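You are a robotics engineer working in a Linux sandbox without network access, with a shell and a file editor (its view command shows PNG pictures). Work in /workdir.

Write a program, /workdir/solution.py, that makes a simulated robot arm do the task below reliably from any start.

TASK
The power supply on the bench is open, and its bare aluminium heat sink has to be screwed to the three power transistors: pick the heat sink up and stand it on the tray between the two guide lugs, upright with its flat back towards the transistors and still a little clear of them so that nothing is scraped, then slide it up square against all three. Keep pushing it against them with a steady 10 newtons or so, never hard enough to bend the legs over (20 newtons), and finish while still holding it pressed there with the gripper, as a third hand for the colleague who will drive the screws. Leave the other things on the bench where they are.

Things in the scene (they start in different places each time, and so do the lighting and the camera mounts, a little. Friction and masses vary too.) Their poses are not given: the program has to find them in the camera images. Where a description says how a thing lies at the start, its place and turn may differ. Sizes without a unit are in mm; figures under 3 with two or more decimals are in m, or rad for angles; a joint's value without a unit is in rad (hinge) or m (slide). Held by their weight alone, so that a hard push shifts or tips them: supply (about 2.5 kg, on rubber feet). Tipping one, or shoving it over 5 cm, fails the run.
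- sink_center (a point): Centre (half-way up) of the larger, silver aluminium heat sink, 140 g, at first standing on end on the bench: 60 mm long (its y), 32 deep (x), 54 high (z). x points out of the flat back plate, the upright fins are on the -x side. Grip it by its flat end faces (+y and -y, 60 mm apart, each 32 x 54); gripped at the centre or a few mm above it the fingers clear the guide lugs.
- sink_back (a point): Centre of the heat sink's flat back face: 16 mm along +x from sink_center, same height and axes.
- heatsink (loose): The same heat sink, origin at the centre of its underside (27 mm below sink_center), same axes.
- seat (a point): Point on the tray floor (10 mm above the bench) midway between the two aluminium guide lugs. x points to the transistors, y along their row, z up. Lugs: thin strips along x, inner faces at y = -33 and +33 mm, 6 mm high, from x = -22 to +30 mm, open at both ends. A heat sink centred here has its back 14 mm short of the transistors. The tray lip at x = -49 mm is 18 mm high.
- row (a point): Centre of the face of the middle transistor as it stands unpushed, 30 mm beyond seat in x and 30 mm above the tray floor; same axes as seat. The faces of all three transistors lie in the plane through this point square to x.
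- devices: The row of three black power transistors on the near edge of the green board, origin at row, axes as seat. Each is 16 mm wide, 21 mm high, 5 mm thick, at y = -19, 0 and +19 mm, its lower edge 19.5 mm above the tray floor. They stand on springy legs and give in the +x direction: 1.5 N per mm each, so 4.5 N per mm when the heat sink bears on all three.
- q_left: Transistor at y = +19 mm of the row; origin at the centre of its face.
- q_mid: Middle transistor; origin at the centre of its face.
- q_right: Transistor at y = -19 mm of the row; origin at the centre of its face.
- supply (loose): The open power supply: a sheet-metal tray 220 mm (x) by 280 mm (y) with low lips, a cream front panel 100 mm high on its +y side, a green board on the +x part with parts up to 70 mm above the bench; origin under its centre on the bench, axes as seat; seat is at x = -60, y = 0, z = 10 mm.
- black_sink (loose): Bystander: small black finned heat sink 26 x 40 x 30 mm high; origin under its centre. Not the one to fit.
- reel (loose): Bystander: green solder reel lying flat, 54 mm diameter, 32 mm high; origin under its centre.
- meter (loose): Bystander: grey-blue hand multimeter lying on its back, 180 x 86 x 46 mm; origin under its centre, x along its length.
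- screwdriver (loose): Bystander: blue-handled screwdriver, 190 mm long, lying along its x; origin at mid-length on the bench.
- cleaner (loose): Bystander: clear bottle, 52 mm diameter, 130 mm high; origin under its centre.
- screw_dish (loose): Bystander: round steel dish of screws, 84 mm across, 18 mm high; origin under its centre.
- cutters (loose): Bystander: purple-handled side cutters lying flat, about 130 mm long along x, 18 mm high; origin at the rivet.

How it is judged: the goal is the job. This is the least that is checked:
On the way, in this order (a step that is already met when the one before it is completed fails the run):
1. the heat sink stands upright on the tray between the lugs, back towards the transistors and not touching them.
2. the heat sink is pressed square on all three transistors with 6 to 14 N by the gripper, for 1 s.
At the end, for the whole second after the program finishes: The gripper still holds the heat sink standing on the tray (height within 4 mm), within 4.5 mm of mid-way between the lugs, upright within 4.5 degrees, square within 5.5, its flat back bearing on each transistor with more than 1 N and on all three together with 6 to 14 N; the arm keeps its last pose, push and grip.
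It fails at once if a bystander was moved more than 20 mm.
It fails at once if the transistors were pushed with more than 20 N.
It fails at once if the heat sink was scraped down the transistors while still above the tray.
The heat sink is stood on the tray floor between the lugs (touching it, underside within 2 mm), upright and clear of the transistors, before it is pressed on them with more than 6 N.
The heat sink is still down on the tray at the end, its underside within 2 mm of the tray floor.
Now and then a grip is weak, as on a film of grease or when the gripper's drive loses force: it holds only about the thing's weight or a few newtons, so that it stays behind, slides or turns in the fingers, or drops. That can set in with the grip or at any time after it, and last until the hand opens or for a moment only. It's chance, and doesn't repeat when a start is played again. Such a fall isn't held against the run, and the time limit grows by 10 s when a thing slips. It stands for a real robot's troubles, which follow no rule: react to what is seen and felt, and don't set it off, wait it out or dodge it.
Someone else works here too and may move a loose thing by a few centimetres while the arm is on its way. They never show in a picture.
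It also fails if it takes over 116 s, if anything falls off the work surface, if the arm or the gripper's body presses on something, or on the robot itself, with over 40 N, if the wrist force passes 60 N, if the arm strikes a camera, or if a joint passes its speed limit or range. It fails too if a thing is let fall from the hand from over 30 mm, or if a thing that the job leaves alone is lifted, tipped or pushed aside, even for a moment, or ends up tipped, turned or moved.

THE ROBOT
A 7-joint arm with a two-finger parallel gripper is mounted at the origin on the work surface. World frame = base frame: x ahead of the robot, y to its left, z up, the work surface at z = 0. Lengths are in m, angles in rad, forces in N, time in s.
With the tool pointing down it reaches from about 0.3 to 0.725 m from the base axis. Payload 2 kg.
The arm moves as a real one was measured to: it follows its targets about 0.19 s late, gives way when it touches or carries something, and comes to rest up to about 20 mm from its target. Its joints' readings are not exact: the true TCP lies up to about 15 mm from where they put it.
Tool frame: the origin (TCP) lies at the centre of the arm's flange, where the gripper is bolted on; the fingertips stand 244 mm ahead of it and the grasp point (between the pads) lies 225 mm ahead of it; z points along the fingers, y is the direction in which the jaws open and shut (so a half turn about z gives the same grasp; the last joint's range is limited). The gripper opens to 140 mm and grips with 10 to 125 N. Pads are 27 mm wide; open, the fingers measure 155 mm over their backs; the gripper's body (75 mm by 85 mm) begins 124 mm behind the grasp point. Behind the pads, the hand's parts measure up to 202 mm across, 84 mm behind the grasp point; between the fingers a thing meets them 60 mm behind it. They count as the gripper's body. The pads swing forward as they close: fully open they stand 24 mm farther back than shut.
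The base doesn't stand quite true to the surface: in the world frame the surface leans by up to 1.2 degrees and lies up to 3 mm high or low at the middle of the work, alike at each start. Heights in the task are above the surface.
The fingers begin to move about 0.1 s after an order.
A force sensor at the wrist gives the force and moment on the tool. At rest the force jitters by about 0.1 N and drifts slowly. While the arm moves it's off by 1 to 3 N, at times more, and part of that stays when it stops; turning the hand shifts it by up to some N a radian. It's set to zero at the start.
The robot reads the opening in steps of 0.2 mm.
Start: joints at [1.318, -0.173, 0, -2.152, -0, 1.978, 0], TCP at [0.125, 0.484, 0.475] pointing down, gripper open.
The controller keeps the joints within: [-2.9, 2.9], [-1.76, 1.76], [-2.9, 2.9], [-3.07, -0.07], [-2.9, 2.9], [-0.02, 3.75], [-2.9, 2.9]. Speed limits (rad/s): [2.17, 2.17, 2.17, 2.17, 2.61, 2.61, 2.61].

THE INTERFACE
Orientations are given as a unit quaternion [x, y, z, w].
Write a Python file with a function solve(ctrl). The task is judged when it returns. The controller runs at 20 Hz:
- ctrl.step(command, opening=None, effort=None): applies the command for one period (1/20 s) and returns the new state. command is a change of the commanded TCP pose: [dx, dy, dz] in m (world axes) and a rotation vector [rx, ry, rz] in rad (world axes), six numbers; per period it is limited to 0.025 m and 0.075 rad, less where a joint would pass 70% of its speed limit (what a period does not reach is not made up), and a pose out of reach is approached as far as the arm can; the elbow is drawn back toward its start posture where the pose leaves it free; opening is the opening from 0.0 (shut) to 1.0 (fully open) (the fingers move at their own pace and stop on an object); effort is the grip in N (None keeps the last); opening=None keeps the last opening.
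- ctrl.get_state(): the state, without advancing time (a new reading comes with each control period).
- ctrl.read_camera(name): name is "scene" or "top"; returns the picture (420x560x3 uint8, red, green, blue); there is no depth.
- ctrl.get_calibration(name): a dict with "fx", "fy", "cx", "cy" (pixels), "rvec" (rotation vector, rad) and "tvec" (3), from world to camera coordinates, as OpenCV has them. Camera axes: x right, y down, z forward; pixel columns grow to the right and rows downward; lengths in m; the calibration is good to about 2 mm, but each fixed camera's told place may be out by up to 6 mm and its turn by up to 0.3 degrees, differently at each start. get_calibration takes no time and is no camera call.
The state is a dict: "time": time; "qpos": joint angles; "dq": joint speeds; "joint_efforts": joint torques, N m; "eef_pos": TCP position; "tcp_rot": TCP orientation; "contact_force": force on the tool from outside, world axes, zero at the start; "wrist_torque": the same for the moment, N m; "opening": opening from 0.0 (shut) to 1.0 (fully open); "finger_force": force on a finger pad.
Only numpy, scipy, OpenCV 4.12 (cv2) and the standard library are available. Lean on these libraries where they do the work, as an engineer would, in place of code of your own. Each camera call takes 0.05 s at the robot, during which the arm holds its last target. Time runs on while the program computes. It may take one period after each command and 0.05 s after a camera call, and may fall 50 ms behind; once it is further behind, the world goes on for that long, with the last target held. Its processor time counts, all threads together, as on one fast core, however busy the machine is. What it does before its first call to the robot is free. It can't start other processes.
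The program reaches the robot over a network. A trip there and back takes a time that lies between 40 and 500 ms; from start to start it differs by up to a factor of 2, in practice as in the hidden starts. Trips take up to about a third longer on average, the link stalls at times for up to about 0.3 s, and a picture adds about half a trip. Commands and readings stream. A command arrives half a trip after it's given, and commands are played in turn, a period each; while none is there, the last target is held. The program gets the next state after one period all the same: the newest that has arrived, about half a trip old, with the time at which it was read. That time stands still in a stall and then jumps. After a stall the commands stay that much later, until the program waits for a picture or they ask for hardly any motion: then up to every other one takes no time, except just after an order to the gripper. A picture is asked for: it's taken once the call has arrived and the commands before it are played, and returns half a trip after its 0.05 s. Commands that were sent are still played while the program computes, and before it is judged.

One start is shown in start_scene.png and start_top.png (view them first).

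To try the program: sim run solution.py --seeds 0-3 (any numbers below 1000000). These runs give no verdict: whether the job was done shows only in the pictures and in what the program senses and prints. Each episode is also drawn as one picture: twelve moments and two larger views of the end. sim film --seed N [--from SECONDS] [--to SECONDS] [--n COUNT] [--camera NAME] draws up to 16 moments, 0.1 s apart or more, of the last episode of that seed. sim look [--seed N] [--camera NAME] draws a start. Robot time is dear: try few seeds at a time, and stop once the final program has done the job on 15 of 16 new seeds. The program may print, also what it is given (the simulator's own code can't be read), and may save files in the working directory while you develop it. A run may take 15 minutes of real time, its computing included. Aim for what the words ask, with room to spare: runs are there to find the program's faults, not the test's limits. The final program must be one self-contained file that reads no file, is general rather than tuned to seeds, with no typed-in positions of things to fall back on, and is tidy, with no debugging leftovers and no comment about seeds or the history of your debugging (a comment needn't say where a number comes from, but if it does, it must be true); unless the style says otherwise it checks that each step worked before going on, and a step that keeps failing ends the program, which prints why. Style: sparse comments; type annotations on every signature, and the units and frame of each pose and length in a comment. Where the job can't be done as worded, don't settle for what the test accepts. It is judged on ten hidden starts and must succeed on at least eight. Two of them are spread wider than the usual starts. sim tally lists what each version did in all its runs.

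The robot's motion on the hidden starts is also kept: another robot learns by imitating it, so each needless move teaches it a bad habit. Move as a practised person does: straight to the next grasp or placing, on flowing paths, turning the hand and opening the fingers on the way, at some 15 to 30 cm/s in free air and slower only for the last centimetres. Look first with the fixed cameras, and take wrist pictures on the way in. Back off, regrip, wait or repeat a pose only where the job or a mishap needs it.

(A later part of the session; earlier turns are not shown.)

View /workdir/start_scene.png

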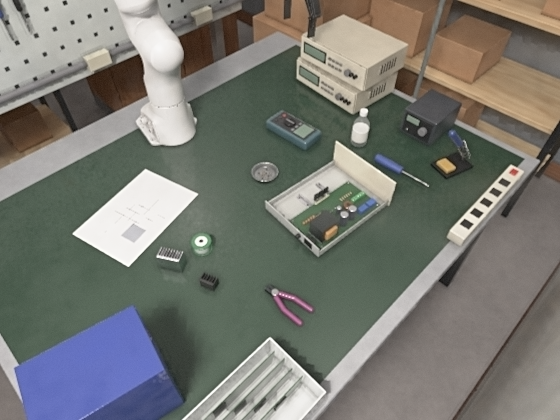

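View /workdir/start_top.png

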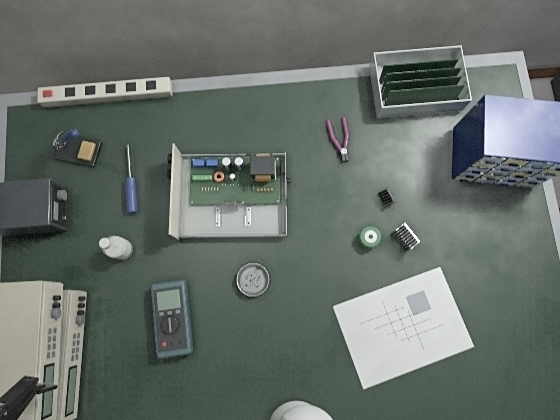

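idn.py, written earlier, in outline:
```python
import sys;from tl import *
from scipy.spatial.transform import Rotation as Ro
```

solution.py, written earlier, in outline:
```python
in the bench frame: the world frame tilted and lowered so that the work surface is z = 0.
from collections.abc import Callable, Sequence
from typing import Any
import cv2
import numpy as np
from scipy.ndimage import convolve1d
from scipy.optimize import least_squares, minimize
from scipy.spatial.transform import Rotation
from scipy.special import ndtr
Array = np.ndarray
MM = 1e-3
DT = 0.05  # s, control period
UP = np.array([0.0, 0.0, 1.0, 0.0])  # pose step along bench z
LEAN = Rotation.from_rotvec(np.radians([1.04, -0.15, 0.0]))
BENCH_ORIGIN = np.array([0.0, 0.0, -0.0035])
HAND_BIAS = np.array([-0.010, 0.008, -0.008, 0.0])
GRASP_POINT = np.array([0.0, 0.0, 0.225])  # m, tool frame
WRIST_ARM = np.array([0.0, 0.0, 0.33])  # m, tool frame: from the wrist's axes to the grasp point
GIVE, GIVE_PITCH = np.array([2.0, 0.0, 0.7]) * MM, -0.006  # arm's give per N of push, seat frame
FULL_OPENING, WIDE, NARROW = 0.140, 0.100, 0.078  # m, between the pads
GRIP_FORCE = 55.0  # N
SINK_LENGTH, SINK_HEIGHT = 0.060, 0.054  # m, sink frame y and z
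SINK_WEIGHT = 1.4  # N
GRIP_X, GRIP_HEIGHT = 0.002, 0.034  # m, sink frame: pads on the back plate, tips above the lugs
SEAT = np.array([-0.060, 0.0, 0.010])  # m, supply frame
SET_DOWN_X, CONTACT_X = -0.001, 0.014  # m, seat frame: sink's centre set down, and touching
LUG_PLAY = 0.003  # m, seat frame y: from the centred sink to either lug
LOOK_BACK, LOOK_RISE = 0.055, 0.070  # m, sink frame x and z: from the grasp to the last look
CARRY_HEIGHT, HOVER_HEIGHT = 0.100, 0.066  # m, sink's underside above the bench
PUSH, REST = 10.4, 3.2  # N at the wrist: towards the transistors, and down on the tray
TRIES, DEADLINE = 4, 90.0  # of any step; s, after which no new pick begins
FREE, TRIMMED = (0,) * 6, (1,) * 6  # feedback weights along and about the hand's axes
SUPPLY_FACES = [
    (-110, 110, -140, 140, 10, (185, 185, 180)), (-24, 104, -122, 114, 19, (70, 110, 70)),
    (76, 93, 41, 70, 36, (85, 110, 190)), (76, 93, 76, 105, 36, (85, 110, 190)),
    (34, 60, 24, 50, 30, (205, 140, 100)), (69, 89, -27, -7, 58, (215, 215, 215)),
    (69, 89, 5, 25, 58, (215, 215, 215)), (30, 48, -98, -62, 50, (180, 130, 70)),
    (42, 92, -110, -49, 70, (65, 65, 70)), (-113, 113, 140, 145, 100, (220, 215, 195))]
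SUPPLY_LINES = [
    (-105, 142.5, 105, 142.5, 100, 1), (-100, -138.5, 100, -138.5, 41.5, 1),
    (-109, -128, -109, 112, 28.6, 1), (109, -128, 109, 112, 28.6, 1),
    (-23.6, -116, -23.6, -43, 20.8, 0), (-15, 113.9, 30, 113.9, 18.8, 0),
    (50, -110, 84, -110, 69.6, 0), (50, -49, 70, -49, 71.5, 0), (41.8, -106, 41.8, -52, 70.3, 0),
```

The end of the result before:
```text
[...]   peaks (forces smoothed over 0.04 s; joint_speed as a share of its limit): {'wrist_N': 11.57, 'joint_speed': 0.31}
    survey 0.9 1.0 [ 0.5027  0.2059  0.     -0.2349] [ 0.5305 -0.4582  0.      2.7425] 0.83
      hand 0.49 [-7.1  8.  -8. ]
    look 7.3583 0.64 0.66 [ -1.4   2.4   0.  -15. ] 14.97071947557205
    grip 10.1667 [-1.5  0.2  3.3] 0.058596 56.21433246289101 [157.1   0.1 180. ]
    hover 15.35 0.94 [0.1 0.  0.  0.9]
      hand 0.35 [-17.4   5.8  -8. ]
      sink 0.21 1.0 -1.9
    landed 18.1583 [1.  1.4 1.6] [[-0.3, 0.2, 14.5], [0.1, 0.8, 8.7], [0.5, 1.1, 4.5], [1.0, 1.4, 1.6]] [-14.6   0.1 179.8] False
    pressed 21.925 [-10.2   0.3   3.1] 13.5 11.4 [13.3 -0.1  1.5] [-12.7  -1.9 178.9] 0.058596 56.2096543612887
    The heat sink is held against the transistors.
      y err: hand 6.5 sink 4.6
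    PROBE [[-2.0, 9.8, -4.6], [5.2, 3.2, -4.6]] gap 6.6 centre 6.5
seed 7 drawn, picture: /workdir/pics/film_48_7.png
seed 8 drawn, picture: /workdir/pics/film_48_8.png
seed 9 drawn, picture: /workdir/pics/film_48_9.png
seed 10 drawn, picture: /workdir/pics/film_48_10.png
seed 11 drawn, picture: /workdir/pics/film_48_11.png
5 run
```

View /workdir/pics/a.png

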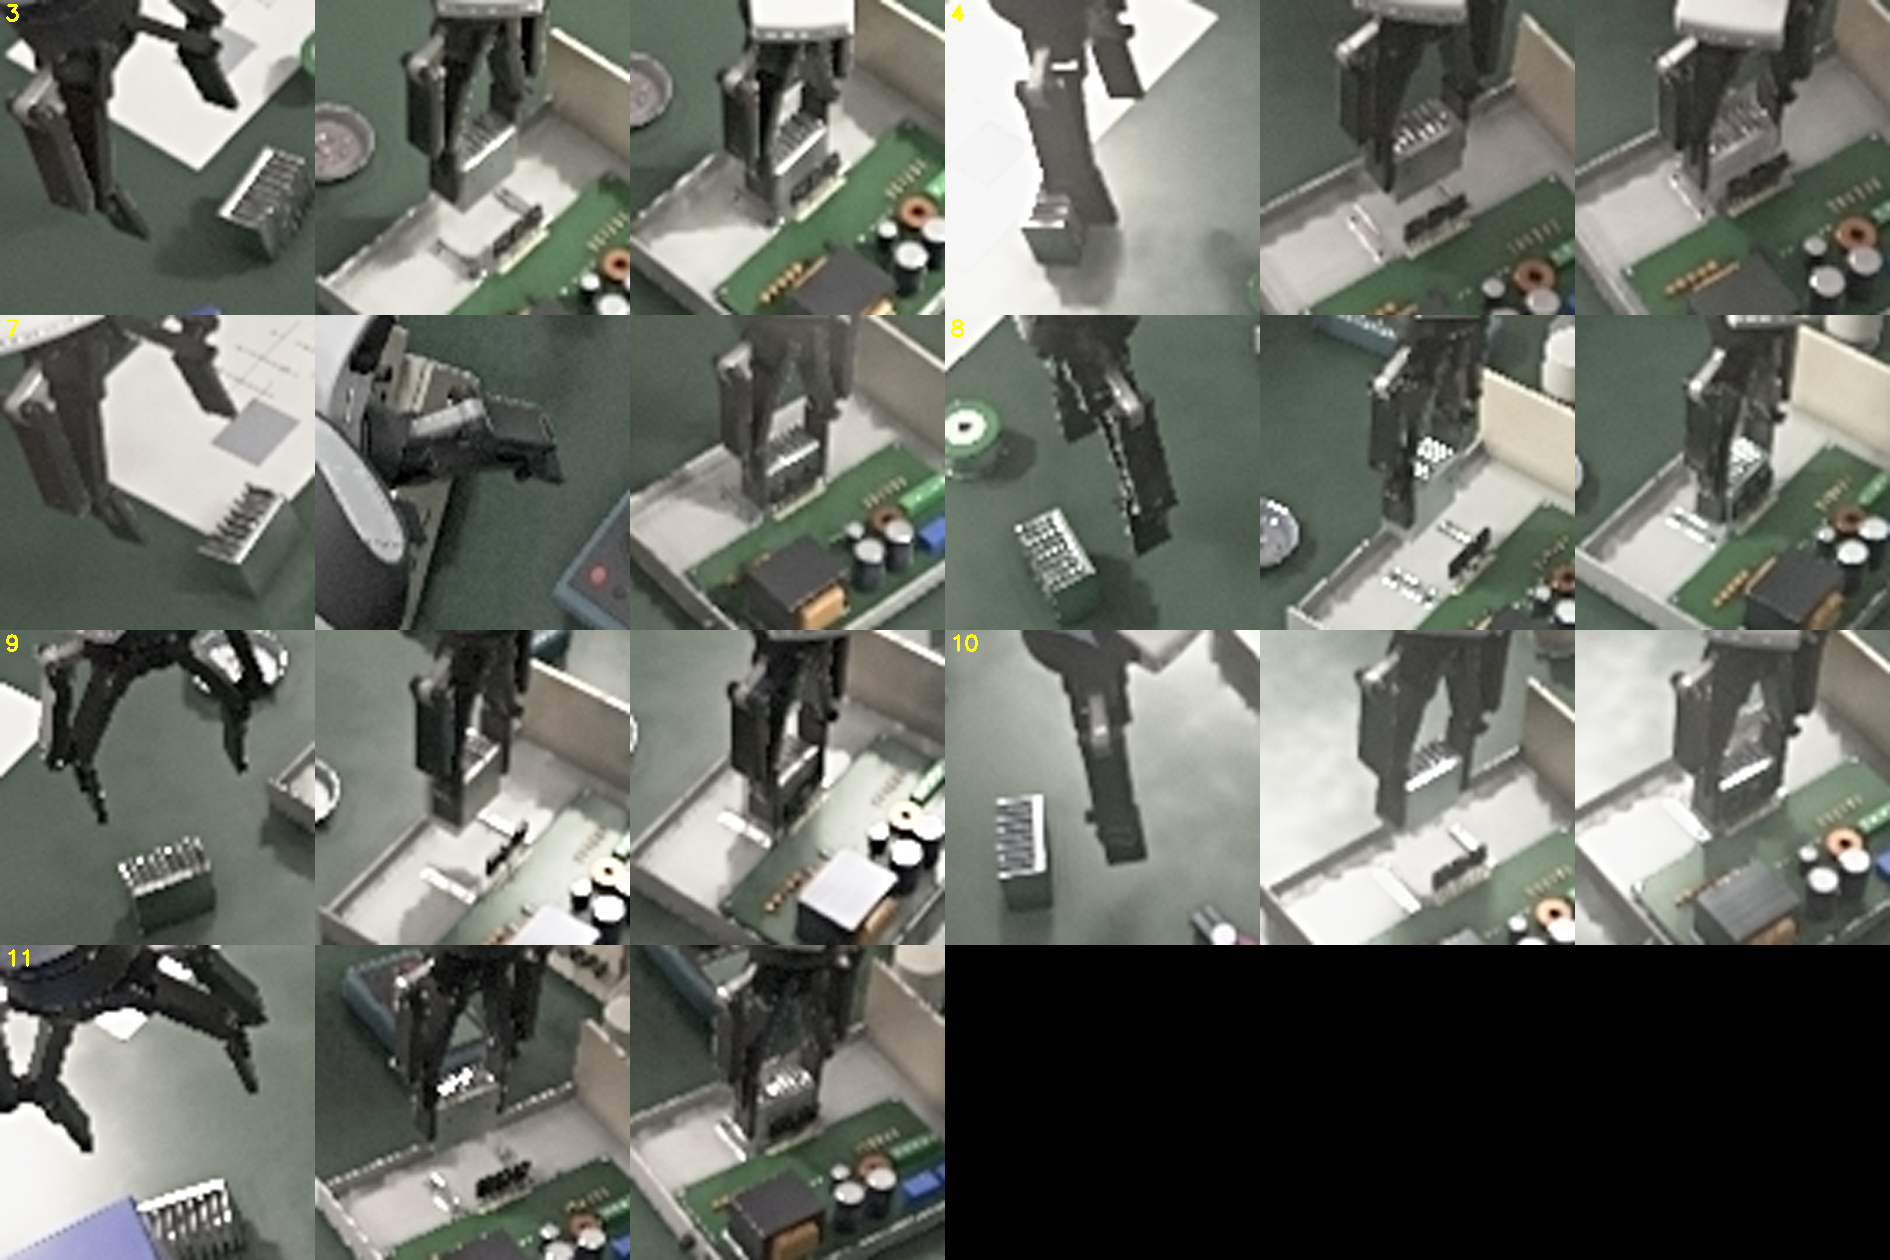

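```bash
cd /workdir; mkdir -p data/v3; cp data/r0* data/v3/; cat > kin.py <<'E'
from idn import *;import solution as S
from scipy.optimize import least_squares
np.set_printoptions(precision=2,suppress=True,linewidth=170)
def st(s):
    R=S.LEAN.inv()*Ro.from_quat(s['tcp_rot']);return S.LEAN.inv().apply(s['eef_pos']-S.BENCH_ORIGIN)+R.apply(S.GRASP_POINT),R
runs=[]
files=sorted(glob.glob('data/v3/r0*'))+['data/old/r%03d.pkl'%i for i in(7,8,30,31,32)]
for f in files:
    L,I=pickle.load(open(f,'rb'));J=I[-1]['job'];r=dict(f=f[5:-4],px=[],touch=[]);sd=int(f[-7:-4])
    if sd==2: continue
    for d in I[2:]:
        if d['name']!='scene': continue
        p,R=st(d['st'])
        if p[2]>.2: continue
        v=S.View(d['im'],d['cal'],J['scene_shift']);sc,seen=S.find_hand(v,p+S.HAND_BIAS[:3],R,d['st']['opening']*.14)
        if sc>.38: r['px'].append((v,d['st']['qpos'],v.project(seen+R.apply([0,0,-.04]))))
    if sd>=30:
        r['touch']=[(I[2]['st']['qpos'],.010 if sd==30 else .016),(I[3]['st']['qpos'],0)]
    else:
        sq=np.array([l['st']['finger_force'] for l in L]);g=[i for i in range(1,len(L)) if sq[i]>44 and sq[i-1]<=44]
        r['seat']=seat=S.shifted(J['supply'],*S.SEAT);n=I[-2]['n'];e=len(L)-(345 if 'v3' in f and sd in(3,4) else 0)
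        y=[S.to_frame(seat,st(l['st'])[0])[1] for l in L[n:e]];a,b=n+np.argmax(y),n+np.argmin(y[np.argmax(y):])+np.argmax(y)
        r['lugs']=(L[a]['st']['qpos'],L[b]['st']['qpos'])
        r['grasp']=L[g[-1]+4]['st']['qpos'] if not('old' in f and sd==7) else L[g[0]+4]['st']['qpos'];r['h']=not('old' in f and sd==7)
        if 'v3' in f and sd in(3,4):
            z=[st(l['st'])[0][2] for l in L];i=e+25+np.argmin(z[e+25:e+185]);r['flat']=L[i]['st']['qpos']
    runs.append(r)
def pose(q,x):
    T,_=fk(q+x[:7]);Ln=Ro.from_rotvec([x[7],x[8],0]).as_matrix().T@S.LEAN.inv().as_matrix()
    R=Ln@T[:3,:3];c=np.array([.55,0,0]);p=S.LEAN.inv().apply(T[:3,3]+T[:3,2]*.225-S.BENCH_ORIGIN);p[2]-=x[9]+x[7]*p[1]-x[8]*(p[0]-.55);return p,R
def f(x,show=False):
    out=[x[:7]/.02,x[7:9]/.002,[x[9]/.0015,x[10]/.0007]]
    for k,r in enumerate(runs):
        c=np.r_[x[11+2*k:13+2*k],0];out.append(c[:2]/.0035);o={}
        o['px']=np.ravel([(v.project(pose(q,x)[0]+pose(q,x)[1]@[0,0,-.04]+c)-u)/.4 for v,q,u in r['px']])
        o['touch']=[(pose(q,x)[0][2]-.0179-.024*abs(pose(q,x)[1][2,1])-.0135*abs(pose(q,x)[1][2,0])-z)/.0007 for q,z in r['touch']]
        if 'lugs' in r:
            p,R=pose(r['grasp'],x);rise=p[2]-.026*abs(R[2,1]);ys=[]
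            for q in r['lugs']:
                p2,R2=pose(q,x);ys.append(S.to_frame(r['seat'],p2+R2[:,2]*(rise-.003)+c)[1])
            o['y']=[(np.mean(ys)-x[10])/.0005]
            if r['h']: o['z']=[(p2[2]-rise-.026*abs(R2[2,1])-.014*abs(R2[2,0]-R[2,0])-.01)/.0005]
            if 'flat' in r: o['flat']=[pose(r['flat'],x)[1][2,1]/.003]
        out+=list(o.values())
        if show: print(r['f'],c[:2]*1e3,{k:np.round(v,1).tolist() for k,v in o.items() if len(v)})
    return np.concatenate(out)
x0=np.zeros(11+2*len(runs));o=least_squares(f,x0,x_scale=1e-3,loss='soft_l1',f_scale=1.5);f(o.x,True)
sd=np.sqrt(np.diag(np.linalg.inv(o.jac.T@o.jac)));print(o.cost,len(o.fun));print(o.x[:11]*1e3,sd[:11]*1e3,sep='\n')
E
time python3 kin.py
```

```text
v3/r003 [-2.52  1.2 ] {'px': [0.7, 0.4, 0.4, -0.1, -0.4, -1.3, 0.6, -0.6], 'y': [-0.9], 'z': [1.2], 'flat': [2.2]}
v3/r004 [-7.27  4.02] {'px': [3.6, -0.6, -0.7, 1.1, 0.2, -0.2, 0.5, -0.3], 'y': [-0.9], 'z': [1.5], 'flat': [-0.1]}
v3/r005 [-3.78  1.73] {'px': [-1.2, 1.4, -0.2, -0.3, 0.2, 0.5, -0.6, 0.8], 'y': [1.2], 'z': [0.0]}
v3/r006 [-3.34  2.13] {'px': [-1.3, 0.7, 1.0, -0.4, 0.1, 0.2, -0.1, 0.1], 'y': [0.2], 'z': [1.1]}
v3/r007 [-7.53  3.89] {'px': [2.6, 0.6, 2.0, -0.2, 0.3, -0.2, -1.2, -0.0, -1.7, 0.5], 'y': [-0.7], 'z': [-0.3]}
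v3/r008 [ 4.8  -1.81] {'px': [-3.9, 4.6, 0.2, 0.7, -0.5, 0.0], 'y': [2.8], 'z': [-0.5]}
v3/r009 [-0.92  5.84] {'px': [-1.0, 1.8, 0.5, -0.0, 0.3, -0.5, -0.4, 0.1], 'y': [0.3], 'z': [0.3]}
v3/r010 [-0.27  4.46] {'px': [0.8, -1.2, 0.3, -0.1, 0.0, 0.6, -0.4, 0.3], 'y': [-0.6], 'z': [0.3]}
v3/r011 [-6.76  0.72] {'px': [-0.1, 0.5], 'y': [0.2], 'z': [-0.2]}
old/r007 [-6.58  4.69] {'px': [3.6, 0.5, -0.0, -0.5, -0.6, -0.0], 'y': [-0.6]}
old/r008 [ 3.78 -1.11] {'px': [-3.9, 3.5, 0.1, 0.9, -0.4, 0.1], 'y': [3.0], 'z': [-0.9]}
old/r030 [-4.56  2.61] {'px': [0.8, 0.6, -1.3, 0.9, 0.4, -1.1], 'touch': [2.5, 3.8]}
old/r031 [-3.26 -0.63] {'px': [-0.4, 1.5, 0.6, -0.9], 'touch': [0.6, 3.8]}
old/r032 [-7.73  5.59] {'px': [-1.5, 0.6, -0.3, 1.1, 1.7, -0.2], 'touch': [-6.0, 3.8]}
101.13810614769935 162
[-13.16  12.16  10.96   2.19  31.69 -15.18  -3.27  -1.24   0.94  -0.91   1.65]
[ 5.44  3.31  5.82  4.67  4.08  6.12 20.13  0.83  1.68  1.1   0.47]

real	0m14.233s
user	0m14.521s
sys	0m0.216s
```

```bash
cd /workdir; python3 - <<'E'
s=open('kin.py').read()
s=s.replace("x[10]/.0007]]","x[10]/.003,x[11]/.003]]")
s=s.replace("c=np.r_[x[11+2*k:13+2*k],0];out.append(c[:2]/.0035);o={}","u=x[12+5*k:17+5*k];c=np.r_[u[:2],0];out+=[c[:2]/.0035,u[2:]/[.004,.004,.004]];o={};C=r['c0'];A=np.array([[u[2]+u[4],-u[3],0],[u[3],u[2],0],[0,0,0]])")
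s=s.replace("[(v.project(pose(q,x)[0]+pose(q,x)[1]@[0,0,-.04]+c)-u)/.4 for v,q,u in r['px']]","[(v.project(pose(q,x)[0]+A@(pose(q,x)[0]-C)+pose(q,x)[1]@[0,0,-.04]+c)-w)/.4 for v,q,w in r['px']]")
s=s.replace("-.0179-","-.0179-x[11]-").replace("    runs.append(r)","    r['c0']=S.shifted(J['supply'],*S.SEAT)[:3];runs.append(r)").replace("11+2*len","12+5*len").replace("[:11]","[:12]")
open('kin.py','w').write(s)
E
time python3 kin.py
```

```text
v3/r003 [ 0.78 -0.05] {'px': [-0.0, 0.1, 0.5, -0.2, -0.1, -1.5, 0.8, -0.7], 'y': [-1.0], 'z': [1.2], 'flat': [2.2]}
v3/r004 [-4.75  2.44] {'px': [0.8, -0.4, -0.6, 0.8, 0.4, -0.2, 0.5, -0.4], 'y': [-0.6], 'z': [2.2], 'flat': [-0.3]}
v3/r005 [-0.78  0.04] {'px': [-0.5, 0.7, -0.2, -0.4, 0.3, 0.3, -0.6, 0.6], 'y': [0.7], 'z': [0.6]}
v3/r006 [0.12 0.86] {'px': [-0.3, 0.2, 0.7, -0.3, 0.1, -0.1, -0.2, -0.2], 'y': [-0.1], 'z': [0.9]}
v3/r007 [-3.23  2.82] {'px': [0.6, 0.5, -0.1, -0.3, 0.6, 0.3, -0.4, -0.1, -0.9, 0.4], 'y': [0.1], 'z': [-0.6]}
v3/r008 [ 8.18 -3.44] {'px': [-0.5, 1.2, -0.0, 0.4, -0.7, -0.3], 'y': [1.0], 'z': [-0.4]}
v3/r009 [2.23 4.66] {'px': [-0.3, 0.9, 0.5, -0.3, 0.3, -1.0, -0.3, -0.4], 'y': [-0.3], 'z': [0.6]}
v3/r010 [2.65 3.02] {'px': [0.1, -0.3, 0.2, -0.4, 0.2, 0.2, -0.2, -0.0], 'y': [-0.4], 'z': [0.4]}
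v3/r011 [-2.53 -0.89] {'px': [-0.1, 0.2], 'y': [0.2], 'z': [-0.3]}
old/r007 [-2.48  3.37] {'px': [0.6, 0.3, 0.4, -0.6, -0.2, -0.1], 'y': [-0.5]}
old/r008 [ 7.31 -2.79] {'px': [-0.7, 1.0, -0.1, 0.6, -0.5, -0.1], 'y': [1.1], 'z': [-0.8]}
old/r030 [-1.49  0.62] {'px': [0.3, 0.3, -1.1, 0.7, 0.7, -0.8], 'touch': [0.2, 1.1]}
old/r031 [ 0.17 -1.81] {'px': [-0.5, 0.9, 0.6, -1.0], 'touch': [-1.9, 1.1]}
old/r032 [-2.85  4.42] {'px': [-0.4, 0.6, -0.8, 0.5, 1.2, -0.3], 'touch': [-8.1, 1.1]}
60.6301811418024 205
[-12.89   3.83  10.34  -9.26  30.92  -6.61  -2.91  -2.25  -0.77  -3.48  -0.06   5.14]
[ 5.51  3.71  5.68  5.08  4.03  7.14 20.1   0.88  1.79  1.49  0.65  1.01]

real	0m38.282s
user	0m42.918s
sys	0m0.224s
```

```bash
cd /workdir; python3 - <<'E'
s=open('kin.py').read()
s=s.replace("x[11]/.003]]","x[11]/float(sys.argv[1])]]").replace(".010 if sd==30 else .016)",".016 if sd==31 else .010)").replace("r['touch']=[(I[2]['st']['qpos'],.016 if sd==31 else .010),(I[3]['st']['qpos'],0)]","r['touch']=[(I[3]['st']['qpos'],0)]+[(I[2]['st']['qpos'],.01)]*(sd==30)")
s=s.replace("    r['c0']=","    r['I']=I;r['J']=J;r['c0']=")
s=s.replace("f(o.x,True)\n","\n")
s+='''
x=o.x
for r in runs:
    if 'lugs' not in r: continue
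    d=r['I'][-3];v=S.View(d['im'],d['cal'],r['J']['scene_shift']);p,R=pose(d['st']['qpos'],x);pg,Rg=pose(r['grasp'],x);rise=pg[2]-.026*abs(Rg[2,1])
    sc,seen=S.find_hand(v,p,Ro.from_matrix(R),d['st']['opening']*.14);foot=p+R[:,2]*rise
    g=np.r_[seen+R[:,2]*(rise-.054)-[0,0,.054],np.arctan2(R[1,0],R[0,0])];s2,k=S.match_sink(v,g,.009);dk=S.to_frame(g,k[:3])
    P2=[pose(q,x) for q in r['lugs']];y=np.mean([S.to_frame(r['seat'],a+B[:,2]*(rise-.003)+seen-p)[1] for a,B in P2]);a,B=P2[1]
    print(r['f'],'%.2f %.2f'%(sc,s2),(seen-p)*1e3,'rise %.1f hand y %.1f sink y %.1f  x %.1f z %.1f'%(rise*1e3,y*1e3,(y+dk[1])*1e3,dk[0]*1e3,(a[2]-rise-.026*abs(B[2,1])-.01)*1e3),np.degrees([Rg[2,1],Rg[2,0],B[2,1],B[2,0]]))
'''
open('kin.py','w').write(s)
E
(python3 kin.py .0005 > a.txt & python3 kin.py .003 > b.txt; wait); cat a.txt b.txt
```

```text
57.65116630489354 203
[-16.1    8.26  15.04  -4.6   29.02 -10.57  -2.47  -1.21  -0.27  -1.97   1.37   3.12]
[ 5.53  3.78  5.67  5.29  3.88  7.24 20.05  0.8   1.67  1.33  0.66  1.02]
v3/r003 0.50 0.48 [-0.5   0.42  0.  ] rise 33.4 hand y 0.8 sink y -0.3  x 6.1 z 0.5 [ 1.74 -0.73 -0.84 -0.86]
v3/r004 0.39 0.33 [-6.14  4.12  0.  ] rise 34.6 hand y 1.8 sink y 8.2  x 1.1 z 0.8 [ 1.39 -1.45 -1.68 -1.29]
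v3/r005 0.57 0.42 [-1.54  0.84  0.  ] rise 27.0 hand y 1.8 sink y 8.4  x 5.1 z 0.1 [-1.48 -1.53 -0.97 -1.52]
v3/r006 0.44 0.33 [-1.35  0.86 -0.  ] rise 26.8 hand y 0.4 sink y 0.8  x 3.6 z 0.6 [-1.67 -1.48  0.02 -1.22]
v3/r007 0.40 0.46 [-7.82  5.63  0.  ] rise 37.7 hand y 2.7 sink y 1.4  x 1.6 z 0.1 [-1.73  1.11  0.04 -1.09]
v3/r008 0.37 0.12 [ 7.13 -2.37 -0.  ] rise 38.2 hand y 2.4 sink y 1.0  x 0.5 z 0.4 [-0.86  1.87 -0.21 -0.75]
v3/r009 0.56 0.33 [-0.04  5.63 -0.  ] rise 38.8 hand y 1.8 sink y 0.5  x -5.5 z 0.3 [-1.78 -1.18 -1.08 -0.79]
v3/r010 0.54 0.44 [ 1.19  3.37 -0.  ] rise 37.9 hand y 0.6 sink y 1.5  x -5.7 z 0.7 [-1.6   1.38 -0.25 -1.01]
v3/r011 0.33 0.21 [-7.58  3.51 -0.  ] rise 35.8 hand y 3.7 sink y -0.8  x 2.3 z 0.2 [ 2.25  0.55  0.19 -0.39]
old/r007 0.30 0.49 [-4.41  3.85 -0.  ] rise 25.0 hand y 0.5 sink y 0.9  x 4.8 z 0.7 [-1.68  1.29 -0.74 -2.5 ]
old/r008 0.32 0.13 [ 8.23 -2.87  0.  ] rise 29.9 hand y 1.0 sink y -6.6  x 2.0 z 0.1 [-0.74  1.88 -0.18 -0.03]
47.12121059238996 203
[-15.96   5.73  14.09  -7.59  29.57  -8.44  -2.    -1.53  -1.62  -3.72   0.09   5.87]
[ 5.77  3.89  6.03  5.19  4.03  7.15 20.03  0.9   1.92  1.51  0.66  1.03]
v3/r003 0.50 0.47 [ 0.47 -0.07  0.  ] rise 35.7 hand y -0.1 sink y -0.2  x 5.4 z 0.4 [ 1.7  -0.71 -0.85 -0.84]
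v3/r004 0.36 0.35 [-4.9   3.52  0.  ] rise 36.8 hand y 1.0 sink y 1.0  x -0.2 z 0.7 [ 1.36 -1.44 -1.69 -1.28]
v3/r005 0.59 0.44 [-0.32  0.09 -0.  ] rise 29.2 hand y 0.8 sink y 8.4  x 4.0 z 0.1 [-1.49 -1.51 -0.99 -1.5 ]
v3/r006 0.45 0.34 [ 0.04  0.18 -0.  ] rise 29.0 hand y -0.7 sink y 1.0  x 2.4 z 0.6 [-1.66 -1.46 -0.03 -1.21]
v3/r007 0.39 0.45 [-4.32  3.21  0.  ] rise 40.0 hand y 0.3 sink y 1.7  x -2.3 z 0.0 [-1.69  1.09 -0.01 -1.09]
v3/r008 0.35 0.11 [ 9.06 -3.5   0.  ] rise 40.4 hand y 0.6 sink y 1.2  x -0.9 z 0.4 [-0.85  1.85 -0.25 -0.73]
v3/r009 0.55 0.34 [2.47 4.   0.  ] rise 41.0 hand y -0.5 sink y 0.5  x -7.4 z 0.3 [-1.78 -1.16 -1.11 -0.77]
v3/r010 0.53 0.43 [2.9  2.26 0.  ] rise 40.1 hand y -0.7 sink y 1.5  x -7.4 z 0.7 [-1.58  1.37 -0.28 -1.  ]
v3/r011 0.34 0.19 [-5.29  1.34  0.  ] rise 38.1 hand y 1.6 sink y -0.6  x -0.9 z 0.2 [ 2.2   0.53  0.12 -0.4 ]
old/r007 0.33 0.50 [-3.65  3.49 -0.  ] rise 27.4 hand y -0.2 sink y 1.3  x 4.0 z 0.6 [-1.64  1.27 -0.78 -2.49]
old/r008 0.33 0.12 [ 8.19 -1.88  0.  ] rise 32.2 hand y 1.6 sink y -6.4  x 2.3 z 0.1 [-0.72  1.86 -0.22 -0.  ]
```

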